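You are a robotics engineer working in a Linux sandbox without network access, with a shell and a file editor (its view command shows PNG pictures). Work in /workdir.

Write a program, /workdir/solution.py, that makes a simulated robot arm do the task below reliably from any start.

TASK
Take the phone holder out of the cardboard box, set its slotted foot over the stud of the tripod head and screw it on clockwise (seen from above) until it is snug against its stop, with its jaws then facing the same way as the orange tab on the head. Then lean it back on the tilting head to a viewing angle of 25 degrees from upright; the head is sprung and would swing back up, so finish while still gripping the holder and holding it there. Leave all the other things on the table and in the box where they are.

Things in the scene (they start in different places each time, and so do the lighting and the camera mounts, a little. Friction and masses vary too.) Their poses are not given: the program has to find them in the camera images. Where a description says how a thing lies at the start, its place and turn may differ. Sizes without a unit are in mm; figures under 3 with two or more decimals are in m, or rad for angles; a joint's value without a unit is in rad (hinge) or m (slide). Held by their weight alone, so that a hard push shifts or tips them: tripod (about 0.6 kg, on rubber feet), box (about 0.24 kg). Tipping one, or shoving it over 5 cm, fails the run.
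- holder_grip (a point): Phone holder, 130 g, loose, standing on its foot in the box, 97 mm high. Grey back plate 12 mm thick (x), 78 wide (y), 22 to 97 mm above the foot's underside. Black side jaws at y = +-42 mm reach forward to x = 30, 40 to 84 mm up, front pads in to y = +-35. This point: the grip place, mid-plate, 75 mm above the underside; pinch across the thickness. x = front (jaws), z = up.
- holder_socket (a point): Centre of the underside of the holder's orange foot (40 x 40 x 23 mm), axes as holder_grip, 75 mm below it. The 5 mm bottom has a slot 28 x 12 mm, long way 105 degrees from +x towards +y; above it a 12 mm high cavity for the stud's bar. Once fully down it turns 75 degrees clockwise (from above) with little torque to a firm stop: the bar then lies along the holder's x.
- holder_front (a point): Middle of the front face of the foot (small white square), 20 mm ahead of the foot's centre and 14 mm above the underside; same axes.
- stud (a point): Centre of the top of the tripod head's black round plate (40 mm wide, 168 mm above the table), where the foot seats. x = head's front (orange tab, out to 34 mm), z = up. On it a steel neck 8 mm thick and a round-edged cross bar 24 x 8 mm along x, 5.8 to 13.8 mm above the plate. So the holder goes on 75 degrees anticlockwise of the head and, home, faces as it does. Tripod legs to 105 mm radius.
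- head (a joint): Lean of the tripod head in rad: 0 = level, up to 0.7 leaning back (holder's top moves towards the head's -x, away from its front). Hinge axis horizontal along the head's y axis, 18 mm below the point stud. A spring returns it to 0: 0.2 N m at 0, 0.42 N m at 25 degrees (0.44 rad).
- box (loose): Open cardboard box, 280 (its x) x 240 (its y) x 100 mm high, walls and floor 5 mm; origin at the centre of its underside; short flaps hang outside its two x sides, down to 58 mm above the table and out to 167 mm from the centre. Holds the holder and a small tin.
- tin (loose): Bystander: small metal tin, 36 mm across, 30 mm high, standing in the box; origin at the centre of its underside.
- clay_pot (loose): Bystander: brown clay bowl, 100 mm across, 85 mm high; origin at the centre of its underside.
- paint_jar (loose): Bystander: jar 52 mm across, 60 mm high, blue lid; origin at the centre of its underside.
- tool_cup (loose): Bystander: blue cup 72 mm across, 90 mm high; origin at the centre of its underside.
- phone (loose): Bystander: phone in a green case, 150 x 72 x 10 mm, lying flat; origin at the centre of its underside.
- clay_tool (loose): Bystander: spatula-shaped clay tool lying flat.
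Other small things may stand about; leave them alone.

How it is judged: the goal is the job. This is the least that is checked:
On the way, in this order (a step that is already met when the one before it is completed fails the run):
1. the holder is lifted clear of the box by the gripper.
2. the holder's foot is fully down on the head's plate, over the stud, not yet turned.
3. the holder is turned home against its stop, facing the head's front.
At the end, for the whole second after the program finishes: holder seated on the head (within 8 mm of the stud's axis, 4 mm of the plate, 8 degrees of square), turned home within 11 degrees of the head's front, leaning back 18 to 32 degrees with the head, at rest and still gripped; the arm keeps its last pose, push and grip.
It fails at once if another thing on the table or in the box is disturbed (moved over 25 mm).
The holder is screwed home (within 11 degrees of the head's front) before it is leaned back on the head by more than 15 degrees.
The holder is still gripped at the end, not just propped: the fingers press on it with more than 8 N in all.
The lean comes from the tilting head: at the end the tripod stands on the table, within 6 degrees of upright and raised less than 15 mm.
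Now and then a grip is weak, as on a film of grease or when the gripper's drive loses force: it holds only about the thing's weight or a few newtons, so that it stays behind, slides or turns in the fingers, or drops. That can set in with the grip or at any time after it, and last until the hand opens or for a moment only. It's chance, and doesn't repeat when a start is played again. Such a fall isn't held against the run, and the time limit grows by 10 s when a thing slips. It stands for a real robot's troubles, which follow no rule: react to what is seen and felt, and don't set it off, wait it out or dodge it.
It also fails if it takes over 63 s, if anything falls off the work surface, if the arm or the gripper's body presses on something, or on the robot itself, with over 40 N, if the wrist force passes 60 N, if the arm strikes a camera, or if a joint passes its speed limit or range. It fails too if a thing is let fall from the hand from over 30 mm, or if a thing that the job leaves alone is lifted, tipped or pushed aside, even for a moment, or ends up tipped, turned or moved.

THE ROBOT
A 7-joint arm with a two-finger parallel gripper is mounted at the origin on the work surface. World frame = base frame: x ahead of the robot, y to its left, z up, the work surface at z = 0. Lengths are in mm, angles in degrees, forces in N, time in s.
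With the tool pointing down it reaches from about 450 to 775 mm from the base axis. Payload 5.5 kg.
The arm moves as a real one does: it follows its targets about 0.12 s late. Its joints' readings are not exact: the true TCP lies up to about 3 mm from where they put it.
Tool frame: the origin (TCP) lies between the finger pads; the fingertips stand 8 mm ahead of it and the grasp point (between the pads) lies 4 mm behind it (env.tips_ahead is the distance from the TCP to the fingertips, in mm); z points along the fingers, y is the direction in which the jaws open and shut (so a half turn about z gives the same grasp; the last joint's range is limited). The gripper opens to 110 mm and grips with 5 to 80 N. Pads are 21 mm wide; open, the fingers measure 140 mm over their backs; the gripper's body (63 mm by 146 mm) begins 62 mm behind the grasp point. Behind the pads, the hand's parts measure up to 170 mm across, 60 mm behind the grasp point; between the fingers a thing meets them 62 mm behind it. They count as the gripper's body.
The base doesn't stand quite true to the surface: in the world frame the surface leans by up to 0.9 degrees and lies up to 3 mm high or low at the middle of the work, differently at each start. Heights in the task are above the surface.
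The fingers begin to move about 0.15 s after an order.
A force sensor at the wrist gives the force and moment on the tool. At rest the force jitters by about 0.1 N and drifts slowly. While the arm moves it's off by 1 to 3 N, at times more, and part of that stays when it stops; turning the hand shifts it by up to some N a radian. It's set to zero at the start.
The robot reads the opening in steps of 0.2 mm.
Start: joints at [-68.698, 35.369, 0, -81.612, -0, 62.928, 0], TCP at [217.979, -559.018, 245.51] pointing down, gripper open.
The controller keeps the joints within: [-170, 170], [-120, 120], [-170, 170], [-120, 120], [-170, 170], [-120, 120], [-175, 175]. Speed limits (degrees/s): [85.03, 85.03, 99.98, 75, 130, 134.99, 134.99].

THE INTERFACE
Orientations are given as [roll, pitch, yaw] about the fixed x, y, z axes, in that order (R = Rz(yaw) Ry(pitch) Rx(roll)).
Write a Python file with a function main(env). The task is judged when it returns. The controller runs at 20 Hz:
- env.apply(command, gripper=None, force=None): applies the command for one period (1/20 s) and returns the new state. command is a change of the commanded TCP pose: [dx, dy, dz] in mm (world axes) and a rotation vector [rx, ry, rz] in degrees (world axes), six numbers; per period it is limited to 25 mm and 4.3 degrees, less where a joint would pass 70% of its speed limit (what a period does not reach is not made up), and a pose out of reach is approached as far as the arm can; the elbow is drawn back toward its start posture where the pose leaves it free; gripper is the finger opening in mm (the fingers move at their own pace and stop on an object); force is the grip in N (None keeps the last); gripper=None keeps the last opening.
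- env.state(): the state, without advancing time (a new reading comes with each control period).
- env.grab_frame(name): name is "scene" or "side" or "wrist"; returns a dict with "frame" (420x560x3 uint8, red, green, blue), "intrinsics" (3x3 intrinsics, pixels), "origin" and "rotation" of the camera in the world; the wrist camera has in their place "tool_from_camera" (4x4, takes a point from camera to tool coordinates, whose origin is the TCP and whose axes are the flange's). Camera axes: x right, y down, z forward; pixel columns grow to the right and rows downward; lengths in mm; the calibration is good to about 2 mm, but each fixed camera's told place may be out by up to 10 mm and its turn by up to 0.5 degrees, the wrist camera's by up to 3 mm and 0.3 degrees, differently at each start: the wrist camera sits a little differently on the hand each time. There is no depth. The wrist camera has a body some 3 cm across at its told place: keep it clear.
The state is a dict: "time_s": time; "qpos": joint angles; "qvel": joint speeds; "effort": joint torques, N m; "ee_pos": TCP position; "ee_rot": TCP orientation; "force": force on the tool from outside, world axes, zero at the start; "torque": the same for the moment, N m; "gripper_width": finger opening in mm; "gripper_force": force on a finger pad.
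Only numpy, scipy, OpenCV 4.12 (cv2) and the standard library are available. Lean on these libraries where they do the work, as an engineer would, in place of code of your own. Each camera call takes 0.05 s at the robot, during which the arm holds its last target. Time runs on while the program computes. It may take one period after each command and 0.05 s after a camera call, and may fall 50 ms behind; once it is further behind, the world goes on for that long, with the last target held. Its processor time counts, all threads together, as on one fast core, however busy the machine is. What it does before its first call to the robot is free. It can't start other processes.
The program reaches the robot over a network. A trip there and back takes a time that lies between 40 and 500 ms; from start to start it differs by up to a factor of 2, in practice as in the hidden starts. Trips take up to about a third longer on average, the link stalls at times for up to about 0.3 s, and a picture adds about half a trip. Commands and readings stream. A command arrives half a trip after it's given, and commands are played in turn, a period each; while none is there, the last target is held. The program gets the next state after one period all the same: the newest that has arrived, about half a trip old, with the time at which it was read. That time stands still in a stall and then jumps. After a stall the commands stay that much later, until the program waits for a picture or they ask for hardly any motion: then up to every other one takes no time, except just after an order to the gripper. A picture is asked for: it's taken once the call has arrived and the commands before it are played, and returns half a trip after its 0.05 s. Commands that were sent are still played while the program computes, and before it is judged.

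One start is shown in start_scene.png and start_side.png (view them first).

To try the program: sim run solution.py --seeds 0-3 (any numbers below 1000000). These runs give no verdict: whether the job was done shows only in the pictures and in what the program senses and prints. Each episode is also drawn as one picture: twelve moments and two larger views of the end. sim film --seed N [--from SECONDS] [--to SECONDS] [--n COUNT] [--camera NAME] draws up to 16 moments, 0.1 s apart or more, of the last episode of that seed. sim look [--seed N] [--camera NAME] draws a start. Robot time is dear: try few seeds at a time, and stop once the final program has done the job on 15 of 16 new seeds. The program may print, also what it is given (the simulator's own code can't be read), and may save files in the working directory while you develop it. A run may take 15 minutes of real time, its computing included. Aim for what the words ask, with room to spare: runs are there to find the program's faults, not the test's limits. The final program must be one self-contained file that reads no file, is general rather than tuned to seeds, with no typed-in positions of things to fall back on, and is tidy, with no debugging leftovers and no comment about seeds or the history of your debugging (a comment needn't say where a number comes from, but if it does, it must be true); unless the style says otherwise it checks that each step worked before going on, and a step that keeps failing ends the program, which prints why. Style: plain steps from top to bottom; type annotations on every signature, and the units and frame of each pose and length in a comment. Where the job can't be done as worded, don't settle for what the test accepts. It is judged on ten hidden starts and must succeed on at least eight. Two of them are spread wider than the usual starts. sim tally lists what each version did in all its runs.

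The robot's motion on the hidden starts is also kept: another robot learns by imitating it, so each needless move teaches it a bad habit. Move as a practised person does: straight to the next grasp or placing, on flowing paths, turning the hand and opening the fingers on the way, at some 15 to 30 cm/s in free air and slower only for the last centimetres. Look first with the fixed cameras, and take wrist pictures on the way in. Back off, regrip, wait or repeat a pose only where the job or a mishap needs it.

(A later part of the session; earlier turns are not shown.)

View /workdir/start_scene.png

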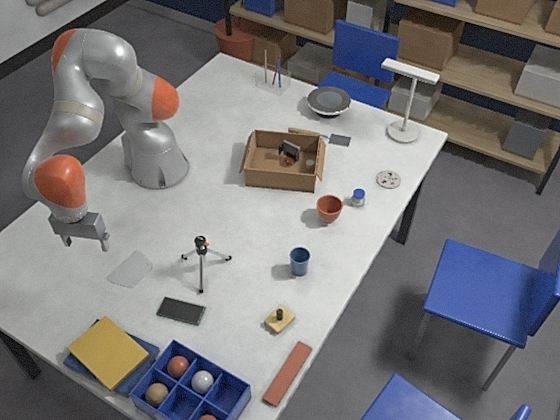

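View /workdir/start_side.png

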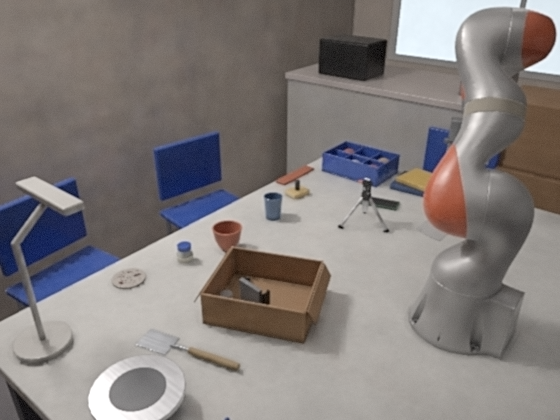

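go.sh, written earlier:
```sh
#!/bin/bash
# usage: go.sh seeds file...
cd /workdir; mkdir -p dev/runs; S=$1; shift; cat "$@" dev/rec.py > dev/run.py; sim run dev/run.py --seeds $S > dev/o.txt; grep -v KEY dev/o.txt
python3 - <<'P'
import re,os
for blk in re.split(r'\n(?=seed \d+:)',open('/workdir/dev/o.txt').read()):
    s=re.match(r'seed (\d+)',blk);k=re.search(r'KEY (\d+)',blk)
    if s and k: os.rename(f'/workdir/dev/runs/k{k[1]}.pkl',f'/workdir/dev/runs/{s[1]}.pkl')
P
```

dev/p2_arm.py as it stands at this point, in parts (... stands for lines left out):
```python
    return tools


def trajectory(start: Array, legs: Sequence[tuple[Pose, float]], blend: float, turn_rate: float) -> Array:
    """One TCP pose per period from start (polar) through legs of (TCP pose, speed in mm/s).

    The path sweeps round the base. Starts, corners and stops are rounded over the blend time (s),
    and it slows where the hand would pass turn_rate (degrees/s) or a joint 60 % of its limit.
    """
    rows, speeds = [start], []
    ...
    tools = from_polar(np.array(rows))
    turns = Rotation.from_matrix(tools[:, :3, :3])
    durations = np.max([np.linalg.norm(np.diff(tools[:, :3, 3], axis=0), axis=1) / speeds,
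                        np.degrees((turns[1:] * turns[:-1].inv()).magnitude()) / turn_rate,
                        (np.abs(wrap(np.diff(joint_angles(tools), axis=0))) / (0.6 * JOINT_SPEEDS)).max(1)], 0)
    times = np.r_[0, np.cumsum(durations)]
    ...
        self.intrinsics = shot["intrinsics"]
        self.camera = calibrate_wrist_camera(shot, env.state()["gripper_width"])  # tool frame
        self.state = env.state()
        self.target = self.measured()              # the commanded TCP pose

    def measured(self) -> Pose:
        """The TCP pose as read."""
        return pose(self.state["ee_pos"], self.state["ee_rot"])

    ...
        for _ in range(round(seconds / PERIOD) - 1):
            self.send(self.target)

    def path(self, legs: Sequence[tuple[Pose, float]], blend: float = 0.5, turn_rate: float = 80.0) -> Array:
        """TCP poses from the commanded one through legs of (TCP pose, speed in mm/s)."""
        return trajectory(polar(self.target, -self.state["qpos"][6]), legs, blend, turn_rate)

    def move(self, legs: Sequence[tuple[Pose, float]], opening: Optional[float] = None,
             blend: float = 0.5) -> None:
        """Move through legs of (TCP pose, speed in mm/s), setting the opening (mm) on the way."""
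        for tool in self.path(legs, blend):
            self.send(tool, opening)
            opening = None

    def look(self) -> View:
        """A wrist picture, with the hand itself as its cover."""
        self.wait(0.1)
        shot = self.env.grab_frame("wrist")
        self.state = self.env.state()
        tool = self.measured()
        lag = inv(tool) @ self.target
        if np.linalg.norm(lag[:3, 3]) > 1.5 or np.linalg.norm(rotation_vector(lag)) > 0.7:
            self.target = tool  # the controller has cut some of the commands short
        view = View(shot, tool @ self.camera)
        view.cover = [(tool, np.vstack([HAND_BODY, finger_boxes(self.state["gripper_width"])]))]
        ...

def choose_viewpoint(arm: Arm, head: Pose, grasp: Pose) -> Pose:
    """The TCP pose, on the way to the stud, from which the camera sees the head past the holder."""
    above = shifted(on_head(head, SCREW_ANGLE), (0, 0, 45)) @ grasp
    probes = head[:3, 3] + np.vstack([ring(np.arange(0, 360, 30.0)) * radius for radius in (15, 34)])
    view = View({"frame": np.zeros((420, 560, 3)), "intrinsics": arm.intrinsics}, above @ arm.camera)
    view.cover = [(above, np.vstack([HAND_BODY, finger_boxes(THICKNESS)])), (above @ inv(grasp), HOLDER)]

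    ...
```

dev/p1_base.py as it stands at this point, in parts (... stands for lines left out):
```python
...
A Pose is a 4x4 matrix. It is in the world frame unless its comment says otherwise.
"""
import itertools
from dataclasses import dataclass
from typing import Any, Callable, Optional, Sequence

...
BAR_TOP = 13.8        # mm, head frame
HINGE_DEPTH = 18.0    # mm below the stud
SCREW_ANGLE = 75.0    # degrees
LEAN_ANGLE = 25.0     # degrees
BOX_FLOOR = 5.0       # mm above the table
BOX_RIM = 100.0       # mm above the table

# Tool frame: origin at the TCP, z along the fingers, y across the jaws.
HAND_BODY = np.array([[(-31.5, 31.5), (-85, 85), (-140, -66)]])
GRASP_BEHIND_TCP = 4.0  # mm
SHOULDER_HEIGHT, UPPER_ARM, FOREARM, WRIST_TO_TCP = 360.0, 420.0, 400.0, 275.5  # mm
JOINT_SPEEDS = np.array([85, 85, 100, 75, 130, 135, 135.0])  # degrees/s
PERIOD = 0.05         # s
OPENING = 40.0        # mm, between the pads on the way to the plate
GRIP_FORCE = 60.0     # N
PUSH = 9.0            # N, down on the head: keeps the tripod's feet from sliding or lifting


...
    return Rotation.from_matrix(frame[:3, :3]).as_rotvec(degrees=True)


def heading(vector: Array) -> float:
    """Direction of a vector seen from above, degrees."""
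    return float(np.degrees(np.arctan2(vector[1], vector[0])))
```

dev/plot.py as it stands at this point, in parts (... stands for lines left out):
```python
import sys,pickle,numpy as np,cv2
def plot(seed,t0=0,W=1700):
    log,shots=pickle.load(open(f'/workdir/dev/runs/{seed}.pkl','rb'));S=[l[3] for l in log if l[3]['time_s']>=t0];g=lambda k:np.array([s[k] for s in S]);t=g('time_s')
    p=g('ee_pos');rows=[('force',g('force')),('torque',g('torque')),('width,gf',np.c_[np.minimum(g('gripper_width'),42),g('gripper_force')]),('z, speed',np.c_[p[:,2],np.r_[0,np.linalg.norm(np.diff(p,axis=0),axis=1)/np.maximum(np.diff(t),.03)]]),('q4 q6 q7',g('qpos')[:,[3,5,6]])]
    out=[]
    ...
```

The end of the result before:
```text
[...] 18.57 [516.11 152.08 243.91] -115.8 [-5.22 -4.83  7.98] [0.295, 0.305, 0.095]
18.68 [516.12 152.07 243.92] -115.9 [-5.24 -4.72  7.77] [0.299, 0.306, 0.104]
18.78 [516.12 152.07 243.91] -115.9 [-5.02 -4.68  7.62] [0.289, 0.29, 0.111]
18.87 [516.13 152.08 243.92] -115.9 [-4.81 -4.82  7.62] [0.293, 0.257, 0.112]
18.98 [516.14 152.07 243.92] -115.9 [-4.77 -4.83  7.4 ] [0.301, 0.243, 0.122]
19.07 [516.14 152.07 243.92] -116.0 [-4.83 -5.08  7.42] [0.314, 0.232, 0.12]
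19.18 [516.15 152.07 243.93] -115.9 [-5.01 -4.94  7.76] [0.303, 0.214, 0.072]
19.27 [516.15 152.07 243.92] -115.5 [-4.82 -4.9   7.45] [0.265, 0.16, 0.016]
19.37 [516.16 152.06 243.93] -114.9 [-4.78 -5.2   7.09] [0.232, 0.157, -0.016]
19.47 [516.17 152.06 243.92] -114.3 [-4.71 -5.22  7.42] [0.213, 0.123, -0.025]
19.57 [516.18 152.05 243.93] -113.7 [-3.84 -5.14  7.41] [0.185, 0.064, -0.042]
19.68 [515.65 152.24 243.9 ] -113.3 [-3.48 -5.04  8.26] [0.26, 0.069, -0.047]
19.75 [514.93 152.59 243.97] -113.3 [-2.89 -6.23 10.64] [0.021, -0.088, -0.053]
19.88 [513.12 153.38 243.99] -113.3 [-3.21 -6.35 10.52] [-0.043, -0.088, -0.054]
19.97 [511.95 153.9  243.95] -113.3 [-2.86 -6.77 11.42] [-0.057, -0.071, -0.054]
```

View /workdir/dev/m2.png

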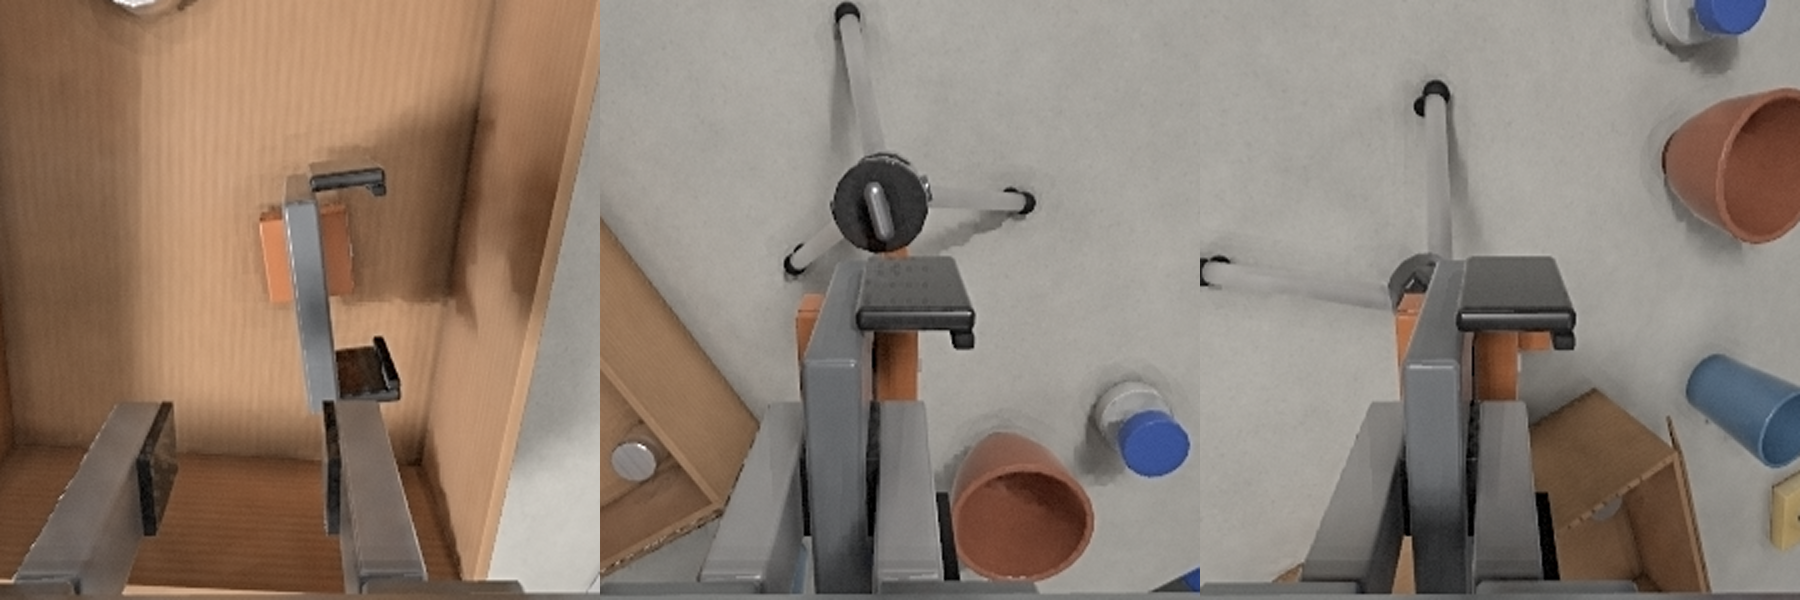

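```bash
cd /workdir; python3 - <<'E'
s=open('dev/p2_arm.py').read()
s=s.replace("blend: float, turn_rate: float) -> Array:","blend: float) -> Array:")
s=s.replace('''    The path sweeps round the base. Starts, corners and stops are rounded over the blend time (s),
    and it slows where the hand would pass turn_rate (degrees/s) or a joint 60 % of its limit.''','''    The path sweeps round the base. Starts, corners and stops are rounded over the blend time (s).
    A degree of turn counts as 3.5 mm, and no joint is asked for more than 60 % of its speed limit.''')
s=s.replace("magnitude()) / turn_rate,","magnitude()) * 3.5 / speeds,")
s=s.replace(", blend: float = 0.5, turn_rate: float = 80.0)",", blend: float = 0.5)").replace("legs, blend, turn_rate)","legs, blend)")
s=s.replace('''        self.target = self.measured()              # the commanded TCP pose
''','''        self.target = self.measured()  # the commanded TCP pose
        self.grip = 0.0                # N, the least grip that the fingers should have by now
        self.free_force = 0.0          # N, the upward force read with the holder hanging free
''')
s=s.replace('''    def look(self) -> View:
        """A wrist picture, with the hand itself as its cover."""
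        self.wait(0.1)
''','''    def brake(self, ahead: Array) -> None:
        """Slow to a halt along the TCP poses that were to come next."""
        for tool in ahead[[0, 1, 1, 2, 2]] if len(ahead) > 2 else ahead:
            self.send(tool)

    def close(self, force: float) -> bool:
        """Close the fingers with a force (N). True as soon as they hold the plate that firmly."""
        self.grip = force
        self.send(self.target, 0, force)
        for _ in range(round(1.2 / PERIOD)):
            self.send(self.target)
            if self.holds():
                return True
        return False

    def holds(self) -> bool:
        """Whether the fingers are firmly shut on the plate."""
        return (abs(self.state["gripper_width"] - THICKNESS) < 1.5
                and self.state["gripper_force"] > 0.6 * self.grip)

    def push(self) -> float:
        """Force (N) with which the holder is pressed down."""
        return self.state["force"][2] - self.free_force

    def press(self, tool: Pose, pivot: Array) -> float:
        """Command a TCP pose, raised or lowered so as to press the holder down with PUSH.

        pivot is the point (mm, tool frame) that the motion leaves in place. Returns the height (mm)
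        that it would have unloaded. Reckoning from there keeps the late readings out of the loop.
        """
        contact_stiffness, total_stiffness = 50.0, 20.0  # N/mm, without and with the arm's own give
        unloaded = transform(self.measured(), pivot)[2] + self.push() / contact_stiffness
        height = transform(self.target, pivot)[2]
        height += np.clip(0.35 * (unloaded - PUSH / total_stiffness - height), -0.2, 0.5)
        self.send(shifted(tool, (0, 0, height - transform(tool, pivot)[2])))
        return unloaded

    def twist(self, axis: Array) -> float:
        """Moment (N m) on the tool about the vertical through a point (mm)."""
        lever = (transform(self.measured(), (0, 0, -SENSOR_BEHIND_TCP)) - axis) / 1000
        return self.state["torque"][2] + np.cross(lever, self.state["force"])[2]

    def look(self) -> View:
        """A wrist picture, with the hand itself as its cover."""
        self.wait(0.1)
''')
s=s.replace('''        lag = inv(tool) @ self.target
        if np.linalg.norm(lag[:3, 3]) > 1.5 or np.linalg.norm(rotation_vector(lag)) > 0.7:
''','''        if differ(tool, self.target, 2.5, 1.0):
''')
s=s.replace('''    above = shifted(on_head(head, SCREW_ANGLE), (0, 0, 45)) @ grasp
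    probes = head[:3, 3] + np.vstack([ring(np.arange(0, 360, 30.0)) * radius for radius in (15, 34)])
''','''    above = shifted(on_head(head, SCREW_ANGLE), (0, 0, 45)) @ grasp
    probes = transform(head, np.vstack([ring(np.arange(0, 360, 30.0)) * 28, corners([(0, 30, 42), (-8, 8), (0,)])]))
''')
s=s.replace('''def trajectory(''','''def over_the_top(start: Pose, end: Pose, share: float, height: float) -> Pose:
    """The TCP pose at a share of the way from start to end, raised to at least a height (mm)."""
    first = polar(start, 0)
    row = first + share * (polar(end, first[5]) - first)
    row[2] = max(row[2], height)
    return from_polar(row[None])[0]


def trajectory(''')
open('dev/p2_arm.py','w').write(s)
s=open('dev/p1_base.py').read()
s=s.replace('''GRIP_FORCE = 60.0     # N
''','''CARRY_GRIP = 16.0     # N: light, so that the holder slides in the fingers if it is knocked
FIRM_GRIP = 60.0      # N, for screwing and leaning
TRIES = 3             # of any one step
''').replace('''GRASP_BEHIND_TCP = 4.0  # mm
''','''GRASP_BEHIND_TCP = 4.0     # mm
SENSOR_BEHIND_TCP = 130.0  # mm, the point about which the moment is read
''').replace('''def heading(''','''def differ(first: Pose, second: Pose, distance: float, angle: float) -> bool:
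    """Whether two poses are further apart than a distance (mm) or an angle (degrees)."""
    change = inv(first) @ second
    return bool(np.linalg.norm(change[:3, 3]) > distance or np.linalg.norm(rotation_vector(change)) > angle)


def upright(frame: Pose) -> Pose:
    """The pose with its z axis set vertical."""
    return pose(frame[:3, 3], (0, 0, heading(frame[:3, 0])))


def heading(''')
s+='''

def locate(view: View, model: Callable[[Array], Edges], rough: Pose) -> Optional[Pose]:
    """The pose of a part that stands upright near a rough pose, or None if it is not seen there."""
    for turns, span in ((np.arange(-18, 19, 6), 32), (HEADINGS, 60)):  # degrees, mm
        offsets = grid(*[np.arange(-span, span + 1, 2.0)] * 2).reshape(-1, 3)
        guess = search_edges(view, model, [rough @ pose(rpy=(0, 0, turn)) for turn in turns], offsets)
        part, share = fit_edges(view, model, guess, (10, 10, 4, 0.5, 0.5, 10))
        print('  locate', model.__name__, round(share, 2), part[:3, 3], rotation_vector(part), rough[:3, 3], rotation_vector(rough)[2])  #DBG
        if share > 0.58:
            return upright(part)
    return None


def see_grasp(view: View, tool: Pose, expected: Pose) -> Optional[Pose]:
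    """The TCP's pose in the holder frame as the picture shows it, or None if the holder is not seen."""
    spread = (0.5, 4, 4, 3, 0.4, 0.4)  # the pads leave the holder free only in the plane of its plate
    holder, share = fit_edges(view, holder_edges, tool @ inv(expected), spread, (3, 2, 1.5))
    print('  grasp', round(share, 2), (expected @ inv(tool) @ holder)[:3, 3], rotation_vector(expected @ inv(tool) @ holder))  #DBG
    if share < 0.68:
        swings = [tool @ pose(rpy=(0, angle, 0)) @ inv(expected) for angle in range(-36, 37, 3)]
        slides = corners([np.arange(-32, 33, 1.5), (0,), np.arange(-20, 33, 1.5)]) @ tool[:3, :3].T
        second = fit_edges(view, holder_edges, search_edges(view, holder_edges, swings, slides), spread)
        holder, share = max((holder, share), second, key=lambda fit: fit[1])
        print('  grasp2', round(share, 2), (expected @ inv(tool) @ holder)[:3, 3], rotation_vector(expected @ inv(tool) @ holder))  #DBG
    return inv(holder) @ tool if share > 0.5 else None
'''
open('dev/p1_base.py','w').write(s)
E
cat > dev/p3_steps.py <<'E'


# ---------------------------------------------------------------- the steps

@dataclass
class Job:
    """What is known so far."""
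    holder: Pose            # where the holder last stood or lay
    head: Pose              # the tripod's head, level
    side: int = 1           # of the grasp, see grasp_pose
    tilt: float = 0.0       # degrees, see grasp_pose
    grasp: Pose = field(default_factory=pose)  # the TCP's actual pose in the holder frame

    def hinge(self) -> Array:
        """The middle of the head's hinge (mm, tool frame) while the holder is seated."""
        return transform(inv(self.grasp), (0, 0, -HINGE_DEPTH))


class Lost(Exception):
    """The holder is no longer in the hand."""


def pick(arm: Arm, job: Job) -> None:
    """Go to the standing holder, look at it on the way in, and pinch its plate."""
    rough = job.holder
    for _ in range(TRIES):
        job.side, job.tilt = choose_grasp(arm, job.holder, job.head)
        job.grasp = grasp_pose(job.side, job.tilt)
        print('  plan', job.side, job.tilt, arm.state['time_s'])  #DBG
        hover = backed_off(pick_pose(job.holder, job.grasp), 85)
        far = np.linalg.norm(hover[:2, 3] - arm.target[:2, 3]) > 150
        arm.move([(over_the_top(arm.target, hover, 0.75, STUD_HEIGHT + 55), 290)] * int(far) + [(hover, 280)], OPENING)
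        holder = locate(arm.look(), holder_edges, job.holder)
        if holder is None:
            raise Lost
        job.holder, tool = holder, pick_pose(holder, job.grasp)
        if abs(wrap(heading(tool[:3, 1]) - heading(hover[:3, 1]))) > 40 or overreach([tool], 175) > 2:
            continue
        arm.move([(backed_off(tool, 42), 220), (tool, 130)], blend=0.4)
        for _ in range(2):
            if arm.close(CARRY_GRIP):
                job.shift = holder[:3, 3] - rough[:3, 3]  #DBG
                return
            print(f"No firm grip ({arm.state['gripper_force']:.0f} N): opening the hand to grip anew.")
            arm.wait(0.5, OPENING)
    raise Failure("the fingers do not get a firm grip on the holder")


def carry(arm: Arm, job: Job) -> None:
    """Lift the holder clear of the box and bring it to the viewpoint by the stud."""
    viewpoint = choose_viewpoint(arm, job.head, job.grasp)
    clear = shifted(arm.target, (0, 0, BOX_RIM + 40 - job.holder[2, 3]))
    path = arm.path([(clear, 260), (over_the_top(clear, viewpoint, 0.5, viewpoint[2, 3]), 290), (viewpoint, 280)])
    for index, tool in enumerate(path):
        if arm.state["gripper_width"] < THICKNESS / 2:
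            arm.brake(path[index:])
            raise Lost
        arm.send(tool)


def aim(arm: Arm, job: Job) -> None:
    """Measure the holder in the hand and the head in one picture, so that their errors cancel."""
    for _ in range(TRIES):
        view = arm.look()
        grasp = see_grasp(view, arm.measured(), job.grasp)
        if arm.state["gripper_width"] < THICKNESS / 2:
            raise Lost
        job.grasp = job.grasp if grasp is None else grasp
        view.cover.append((arm.measured() @ inv(job.grasp), HOLDER))
        head = locate(view, head_edges, job.head)
        if head is not None:
            job.head = head
            if grasp is not None:
                return
        arm.move([(shifted(choose_viewpoint(arm, job.head, job.grasp), (0, 0, 20)), 150)])
    raise Failure("the wrist camera does not show both the holder and the tripod's head")


def lower(arm: Arm, job: Job) -> Optional[float]:
    """Lower the foot over the stud. Returns its height (mm) above the plate where it met firm resistance."""
    seat = on_head(job.head, SCREW_ANGLE) @ job.grasp
    speeds = ((BAR_TOP + 12, 170), (BAR_TOP + 2, 60), (5.5, 28), (-4.5, 4.5))  # (to height in mm, mm/s)
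    readings = []
    for tool in arm.path([(shifted(seat, (0, 0, height)), speed) for height, speed in speeds], 0.35):
        arm.send(tool)
        height = arm.measured()[2, 3] - seat[2, 3]
        if arm.state["gripper_width"] < THICKNESS / 2:
            raise Lost
        if height > BAR_TOP + 3 or not readings:
            readings.append(arm.state["force"][2])
            arm.free_force = float(np.median(readings[-8:]))
        if arm.push() > (9 if height > 6 else 5):
            return height
    return None


def regrip(arm: Arm, job: Job, turn: float) -> None:
    """Let go of the holder as it stands on the head, turned by an angle (degrees), and grip it anew."""
    job.grasp = grasp_pose(job.side, job.tilt)
    for _ in range(TRIES):
        arm.wait(0.25, OPENING - 12, FIRM_GRIP)
        arm.move([(on_head(job.head, turn) @ job.grasp, 200)], blend=0.3)
        if arm.close(FIRM_GRIP):
            return
    raise Failure("the fingers do not get a firm grip on the holder on the head")


def seat(arm: Arm, job: Job) -> None:
    """Set the foot fully down on the head's plate, slot over the stud's bar."""
    for _ in range(TRIES):
        aim(arm, job)
        height = lower(arm, job)
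        print('  contact', height, arm.state['time_s'], arm.state['force'])  #DBG
        if height is not None and height < 5:
            job.head = shifted(job.head, (0, 0, height))
            if not arm.holds() or differ(job.grasp, grasp_pose(job.side, job.tilt), 7, 6):
                print("The holder has slipped in the fingers: gripping it anew.")
                regrip(arm, job, SCREW_ANGLE)
            return
        if height is None:
            print("The holder slides in the fingers: gripping it anew.")
            regrip(arm, job, SCREW_ANGLE)
            grasp = see_grasp(arm.look(), arm.measured(), job.grasp)
            if grasp is not None and not differ(grasp, job.grasp, 5, 5):
                return
            job.grasp = job.grasp if grasp is None else grasp
            arm.wait(PERIOD, force=CARRY_GRIP)
        print("The foot is not down on the plate: lifting it for another look.")
        viewpoint = choose_viewpoint(arm, job.head, job.grasp)
        arm.move([(shifted(arm.target, (0, 0, 30)), 80), (viewpoint, 150)])
    raise Failure("the foot does not go down over the stud")


def turn_now(arm: Arm, job: Job) -> float:
    """Degrees by which the gripped holder is still anticlockwise of the head's front."""
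    return heading((inv(job.head) @ arm.measured() @ inv(job.grasp))[:3, 0])


def turn_to_stop(arm: Arm, job: Job) -> bool:
    """Turn the holder clockwise, pressing it down. True if it ends snug against its stop."""
    start = turn_now(arm, job)
    legs = [(on_head(job.head, turn) @ job.grasp, 200) for turn in np.arange(3, start - 3, 6)[::-1]]
    legs.append((on_head(job.head, -10) @ job.grasp, 26))
    free, twists = [], []
    for tool in arm.path(legs, 0.4):
        sunk = job.head[2, 3] - HINGE_DEPTH - arm.press(tool, job.hinge())
        turn = turn_now(arm, job)
        if not arm.holds() or sunk > 5:
            return False
        twists.append(arm.twist(job.head[:3, 3]))
        if turn > 3 or len(free) < 3:
            free.append(twists[-1])
        elif np.mean(twists[-3:]) - np.median(free[-12:]) > 0.06:
            print('  stop', turn, sunk, arm.state['time_s'])  #DBG
            return True
    return False


def screw_home(arm: Arm, job: Job) -> None:
    """Screw the seated holder on until it is snug."""
    arm.send(arm.target, force=FIRM_GRIP)
    for _ in range(TRIES):
        if turn_to_stop(arm, job):
            return
        print("The stop was not felt with a firm grip: gripping anew.")
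        regrip(arm, job, max(turn_now(arm, job), 8))
    raise Failure("the holder does not come up against its stop")


def lean_to(arm: Arm, job: Job, start: float, end: float) -> bool:
    """Swing the holder about the head's hinge between two leans (degrees). False if the grip gives."""
    leans = np.linspace(start, end, 9)[1:]
    path = arm.path([(on_head(job.head, SNUG_ANGLE, lean) @ job.grasp, 70) for lean in leans])
    for tool in [*path, *[path[-1]] * 4]:
        sunk = job.head[2, 3] - HINGE_DEPTH - arm.press(tool, job.hinge())
        if not arm.holds() or sunk > 5:
            return False
    return True


def lean_back(arm: Arm, job: Job) -> None:
    """Lean the holder back on the head and keep it there."""
    if lean_overreach(job.head, job.grasp) > 1.7:
        tilts = sorted(np.arange(-56, 57, 2.0), key=abs)
        job.tilt = min(tilts, key=lambda tilt: max(lean_overreach(job.head, grasp_pose(job.side, tilt)), 1))
        print(f"The elbow cannot bend enough for the lean: shifting the grip to a tilt of {job.tilt:.0f} degrees.")
        regrip(arm, job, SNUG_ANGLE)
    for _ in range(TRIES):
        if lean_to(arm, job, 0, LEAN_ANGLE):
            grasp = see_grasp(arm.look(), arm.measured(), job.grasp)
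            if grasp is not None and not differ(grasp, job.grasp, 6, 5) and arm.holds():
                lean = np.degrees(np.arccos((arm.measured() @ inv(grasp))[2, 2]))
                print(f"Done: the holder is screwed home and held leaning back by {lean:.0f} degrees.")
                return
        print("The grip gave way: setting the holder upright to grip it anew.")
        reached = np.degrees(np.arccos(min((arm.target @ inv(job.grasp))[2, 2], 1)))
        arm.move([(on_head(job.head, SNUG_ANGLE, lean) @ job.grasp, 100) for lean in np.linspace(reached, 0, 6)[1:]])
        regrip(arm, job, SNUG_ANGLE)
    raise Failure("the holder does not stay in the fingers while it is leaned back")


def main(env: Any) -> None:
    try:
        views = [fixed_view(env, name) for name in ("scene", "side")]
        arm = Arm(env)
        job = Job(find_holder_roughly(views), find_head_roughly(views))
        for _ in range(TRIES):
            try:
                pick(arm, job)
                carry(arm, job)
                seat(arm, job)
                break
            except Lost:
                print("The holder has slipped out of the hand: looking for it.", arm.state['time_s'], arm.target[:3, 3])
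                arm.wait(1, OPENING)
        else:
            raise Failure("the holder keeps slipping out of the hand")
        screw_home(arm, job)
        lean_back(arm, job)
    except Failure as reason:
        print(f"Stopped: {reason}.")
E
sed -i 's/^from dataclasses import dataclass/from dataclasses import dataclass, field/; s/^LEAN_ANGLE = /SNUG_ANGLE = -3.0     # degrees from the head'"'"'s front: the holder pressed against its stop\nLEAN_ANGLE = /' dev/p1_base.py
dev/go.sh 1,3,5,12 dev/p1_base.py dev/p2_arm.py dev/p3_steps.py; python3 dev/plot.py 0 5 12
```

View /workdir/dev/m1.png

```text
seed 1: ran (18.79 s, 1.13 s of it while the program computed)
  peaks (forces smoothed over 0.04 s; joint_speed as a share of its limit): {'wrist_N': 18.31, 'joint_speed': 0.4}
  printed:
      plan 1 0.0 0.7167
      locate holder_edges 0.71 [522.48 266.57   6.5 ] [ 0.11  0.51 98.97] [515.2  268.79   5.  ] 100.0
      grasp 0.69 [-0.09  0.62 -1.08] [ 0.52  0.27 -0.52]
      locate head_edges 0.97 [ 560.78 -214.88  167.84] [ 0.02 -0.16 17.93] [ 552.5 -212.5  168. ] 20.0
      contact 0.9517983349817598 12.4833 [0.42 3.47 5.25]
      stop -1.5128005804943132 -0.07610452751350749 14.8417
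      grasp 0.68 [-0.31  0.31  0.46] [ 0.15  0.46 -0.39]
      grasp2 0.68 [-0.31  0.31  0.46] [ 0.15  0.46 -0.39]
    Done: the holder is screwed home and held leaning back by 25 degrees.
seed 3: ran (20.09 s, 0.98 s of it while the program computed)
  peaks (forces smoothed over 0.04 s; joint_speed as a share of its limit): {'wrist_N': 26.09, 'joint_speed': 0.37}
  printed:
      plan 1 16.0 0.7833
      locate holder_edges 0.74 [392.92 299.59   1.81] [   0.59   -0.63 -118.67] [400.97 280.65   5.  ] -120.00000000000001
      grasp 0.75 [-0.24  0.95 -0.94] [ 0.3   0.33 -0.43]
      locate head_edges 0.85 [ 504.62 -140.32  163.73] [ 0.13 -0.13  2.64] [ 507.5 -147.5  168. ] 0.0
      contact 0.22850257395614904 13.3 [-1.49  0.2   5.89]
      stop -4.172282064134052 -0.12976855625248618 16.2
      grasp 0.7 [ 0.   -1.    0.69] [-0.04 -0.6   0.24]
    Done: the holder is screwed home and held leaning back by 26 degrees.
seed 5: ran (19.53 s, 1.34 s of it while the program computed)
  peaks (forces smoothed over 0.04 s; joint_speed as a share of its limit): {'wrist_N': 18.28, 'joint_speed': 0.36}
  printed:
      plan 1 28.0 0.7583
      locate holder_edges 0.68 [611.47 206.67   7.46] [ -0.99  -1.34 164.92] [601.97 204.23   5.  ] 170.0
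      grasp 0.63 [0.05 0.03 1.01] [-0.44 -0.33 -0.57]
      grasp2 0.73 [ 0.1   1.1  -0.89] [-1.32 -0.59 -0.48]
      locate head_edges 0.87 [ 396.51 -266.81  164.14] [ 0.09 -0.11 -8.93] [ 387.5 -262.5  168. ] -10.000000000000002
      contact -0.408644151851945 13.2417 [ 0.87 -1.89  4.41]
      stop -1.449971713164695 -0.11503888728449851 15.6417
      grasp 0.64 [-0.28 -0.61  0.57] [ 0.02  0.17 -0.18]
      grasp2 0.64 [-0.28 -0.61  0.57] [ 0.02  0.17 -0.18]
    Done: the holder is screwed home and held leaning back by 25 degrees.
seed 12: ran (19.96 s, 0.88 s of it while the program computed)
  peaks (forces smoothed over 0.04 s; joint_speed as a share of its limit): {'wrist_N': 25.94, 'joint_speed': 0.59}
  printed:
      plan 1 0.0 0.6333
      locate holder_edges 0.79 [520.63 236.64   4.79] [-0.14 -0.73  3.67] [527.06 230.71   5.  ] 9.999999999999998
      grasp 0.79 [ 0.13 -0.32 -0.35] [-0.16 -0.47 -0.32]
      locate head_edges 0.92 [ 398.13 -163.85  165.66] [  0.04  -0.25 -13.02] [ 405. -165.  168.] -10.000000000000002
      contact 3.519782193599525 11.4917 [-1.01 -0.46  5.45]
      stop -4.846360099572803 -0.18837670540165163 14.3417
    The elbow cannot bend enough for the lean: shifting the grip to a tilt of 52 degrees.
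      grasp 0.72 [-0.47 -1.65  0.62] [ 0.35 -0.41 -0.1 ]
    Done: the holder is screwed home and held leaning back by 25 degrees.
seed 1 drawn, picture: /workdir/pics/film_35_1.png
seed 3 drawn, picture: /workdir/pics/film_35_3.png
seed 5 drawn, picture: /workdir/pics/film_35_5.png
seed 12 drawn, picture: /workdir/pics/film_35_12.png
4 run
```

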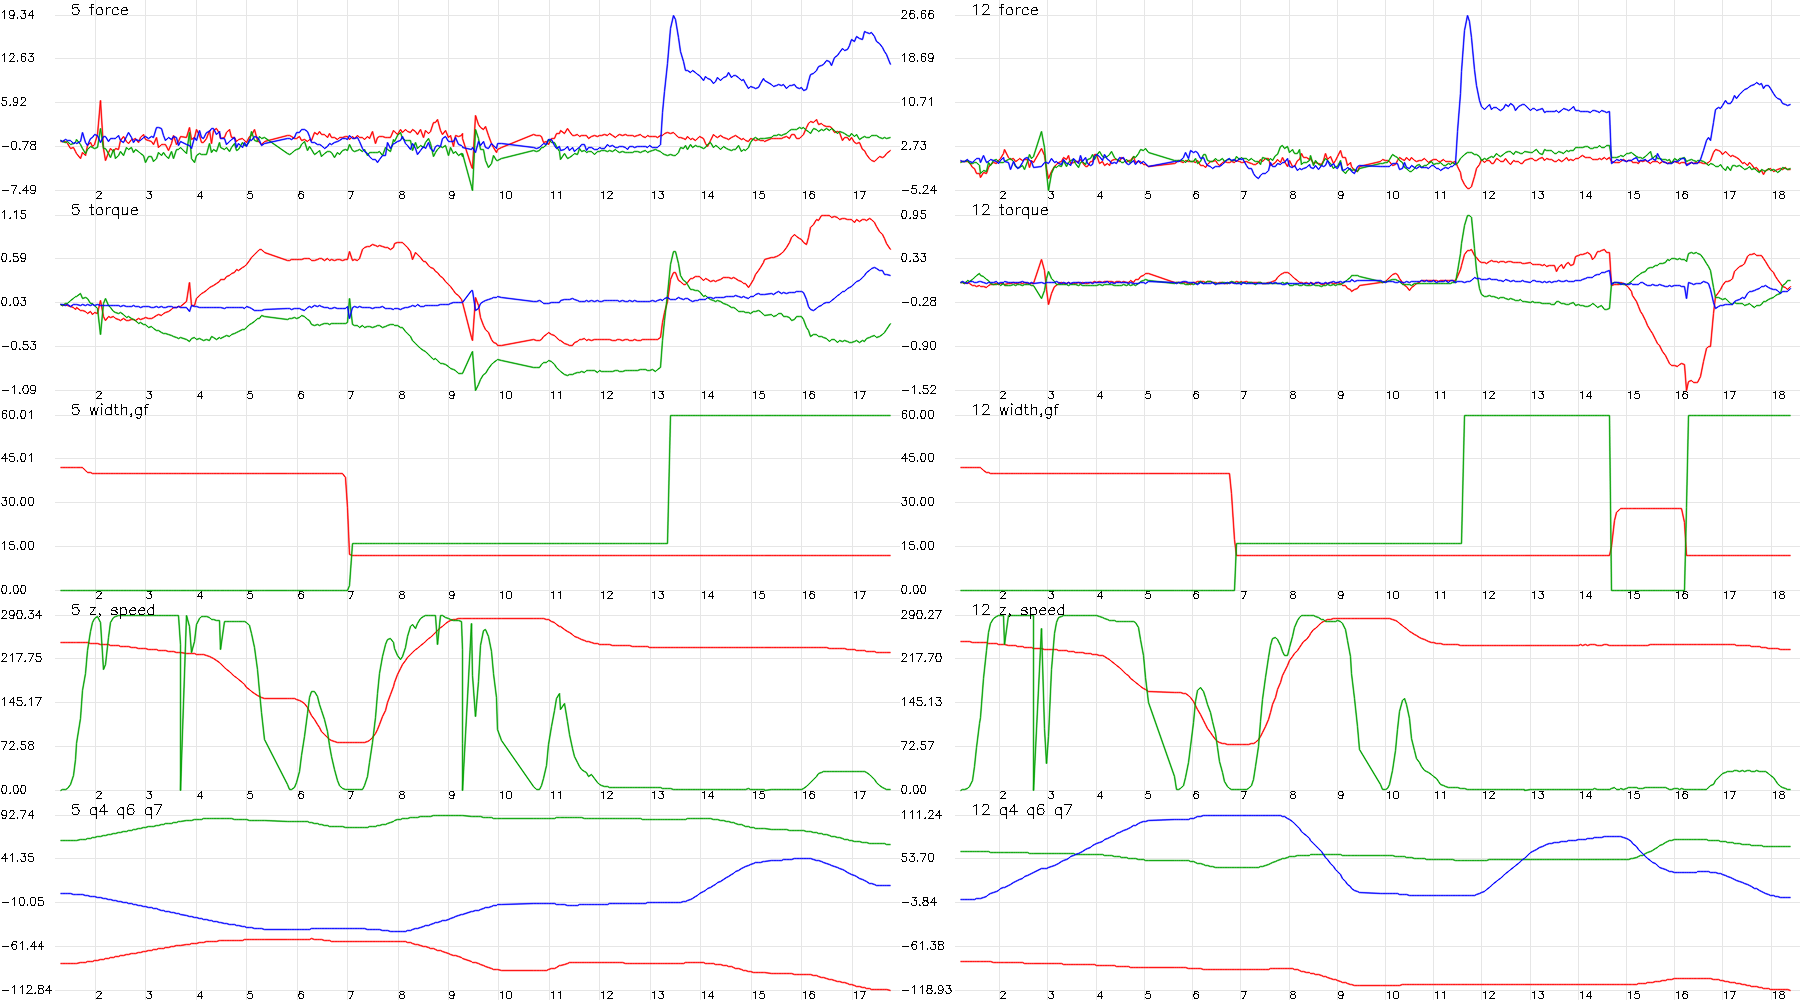

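View /workdir/pics/film_35_12.png

```bash
cd /workdir; cat > dev/replay.py <<'E'
"""replays a recorded run through the current vision code and draws each accepted fit"""
import sys,pickle,importlib,numpy as np,cv2
src=''.join(open(f'/workdir/dev/{n}.py').read() for n in('p1_base','p2_arm','p3_steps'));exec(src)
np.set_printoptions(suppress=True,precision=2,linewidth=200)
def draw(view,part,model,h,size):
    edges=model(transform(inv(part),view.eye));_,uv,n=edge_pixels(view,part,edges);c=((uv.min(0)+uv.max(0))/2).astype(int);sc=size/2/h
    d,w=nearest_edges(cv2.GaussianBlur(np.sqrt(view.rgb+10),(0,0),.6),uv,n,1.5)
    im=cv2.resize(cv2.getRectSubPix(np.clip(view.rgb,0,255).astype(np.uint8)[...,::-1].copy(),(2*h,2*h),(c[0]-.5,c[1]-.5)),(size,size),interpolation=cv2.INTER_CUBIC)
    for u,a,b in zip(uv,d,w): cv2.circle(im,tuple(np.round(((u-c+h)+.5)*sc-.5).astype(int).tolist()),1,(0,255,0) if abs(a)<.8 and b>.35 else (0,0,255),-1)
    return im
def load(seed):
    log,shots=pickle.load(open(f'/workdir/dev/runs/{seed}.pkl','rb'));w=[(f,s) for n,f,s,i in shots if n=='wrist'];C=calibrate_wrist_camera(w[0][0],w[0][1]['gripper_width']);V=[]
    for f,s in w[1:]:
        T=pose(s['ee_pos'],s['ee_rot']);v=View(f,T@C);v.cover=[(T,np.vstack([HAND_BODY,finger_boxes(s['gripper_width'])]))];v.tool=T;v.s=s;V.append(v)
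    return log,shots,V
E
cat > dev/ov.py <<'E'
exec(open('/workdir/dev/replay.py').read())
ims=[]
for seed,side,tilt in[(1,1,0),(3,1,16),(5,1,28),(12,1,0)]:
    log,shots,V=load(seed);v=V[1];g=see_grasp(v,v.tool,grasp_pose(side,tilt));H=v.tool@inv(g);ims.append(draw(v,H,holder_edges,85,600))
    v.cover.append((H,HOLDER));T=locate(v,head_edges,pose((*{1:(560,-215),3:(504,-140),5:(396,-267),12:(398,-164)}[seed],168)));ims.append(draw(v,T,head_edges,45,600))
    print(v.s['qvel'])
cv2.imwrite('/workdir/dev/m2.png',np.vstack([np.hstack(ims[::2]),np.hstack(ims[1::2])]))
E
python3 dev/ov.py
```

View /workdir/dev/m2.png

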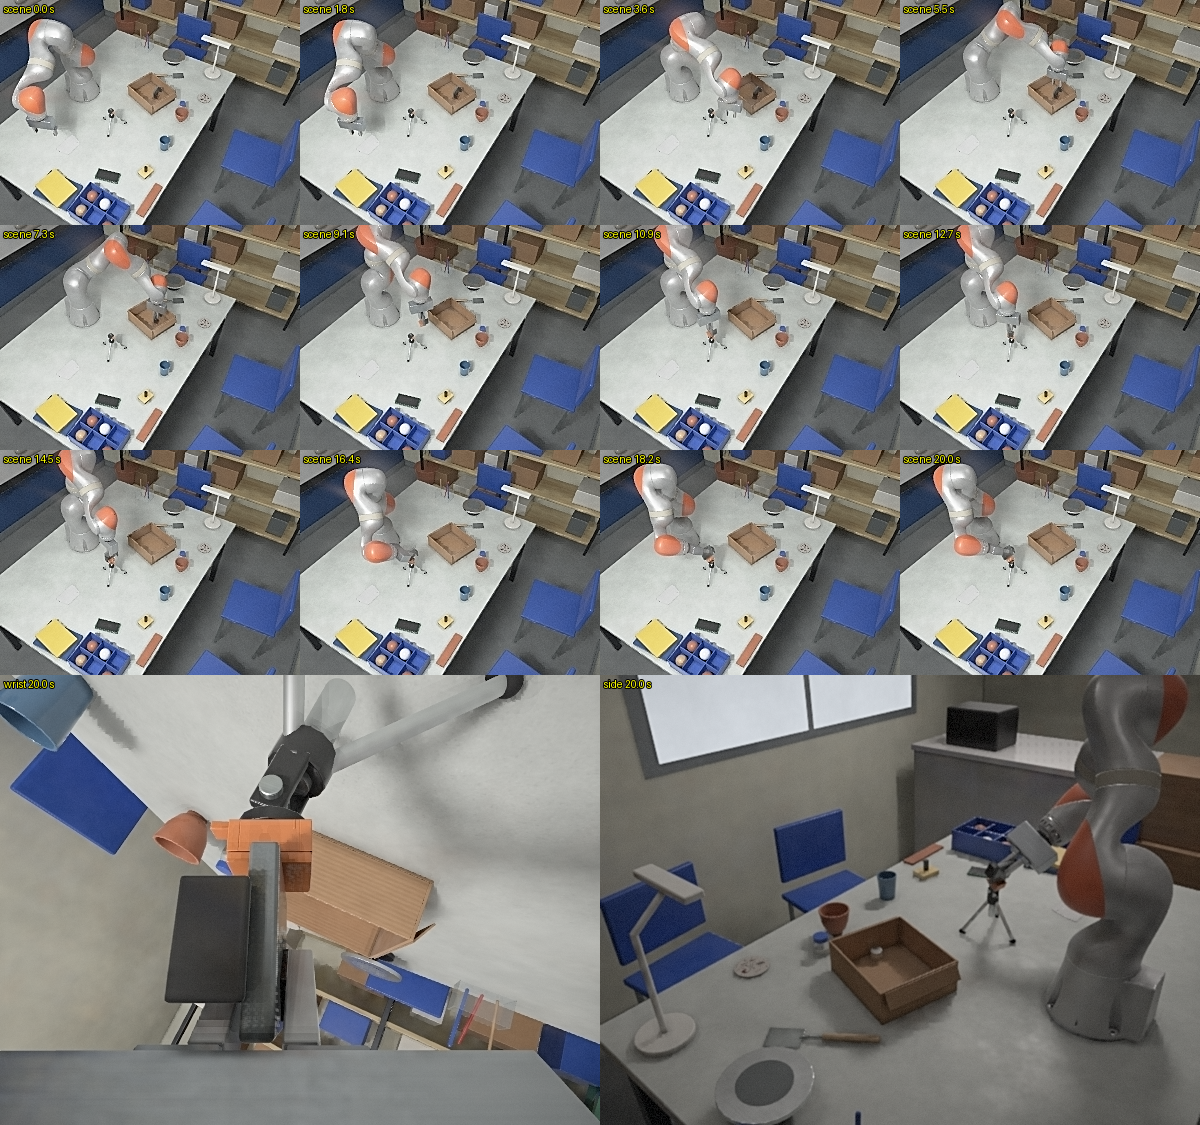

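```text
  grasp 0.69 [-0.09  0.62 -1.08] [ 0.52  0.27 -0.52]
  locate head_edges 0.97 [ 560.78 -214.88  167.83] [ 0.01 -0.16 17.94] [ 560. -215.  168.] 0.0
[-0.27 -0.03  0.35 -0.04 -0.16 -0.04  0.02]
  grasp 0.75 [-0.24  0.95 -0.94] [ 0.3   0.33 -0.43]
  locate head_edges 0.84 [ 504.62 -140.31  163.71] [ 0.13 -0.12  2.64] [ 504. -140.  168.] 0.0
[-2.03 -0.33  2.75  0.02 -1.17 -0.11  1.16]
  grasp 0.63 [0.05 0.03 1.01] [-0.44 -0.33 -0.57]
  grasp2 0.73 [ 0.1   1.1  -0.89] [-1.32 -0.59 -0.48]
  locate head_edges 0.88 [ 396.53 -266.81  164.18] [ 0.13 -0.13 -8.77] [ 396. -267.  168.] 0.0
[-2.31 -0.45  3.16 -0.05 -1.15 -0.2   1.32]
  grasp 0.79 [ 0.13 -0.32 -0.35] [-0.16 -0.47 -0.32]
  locate head_edges 0.92 [ 398.13 -163.85  165.64] [  0.03  -0.25 -13.01] [ 398. -164.  168.] 0.0
[-0.03 -0.1  -0.06 -0.05  0.07 -0.03 -0.42]
```

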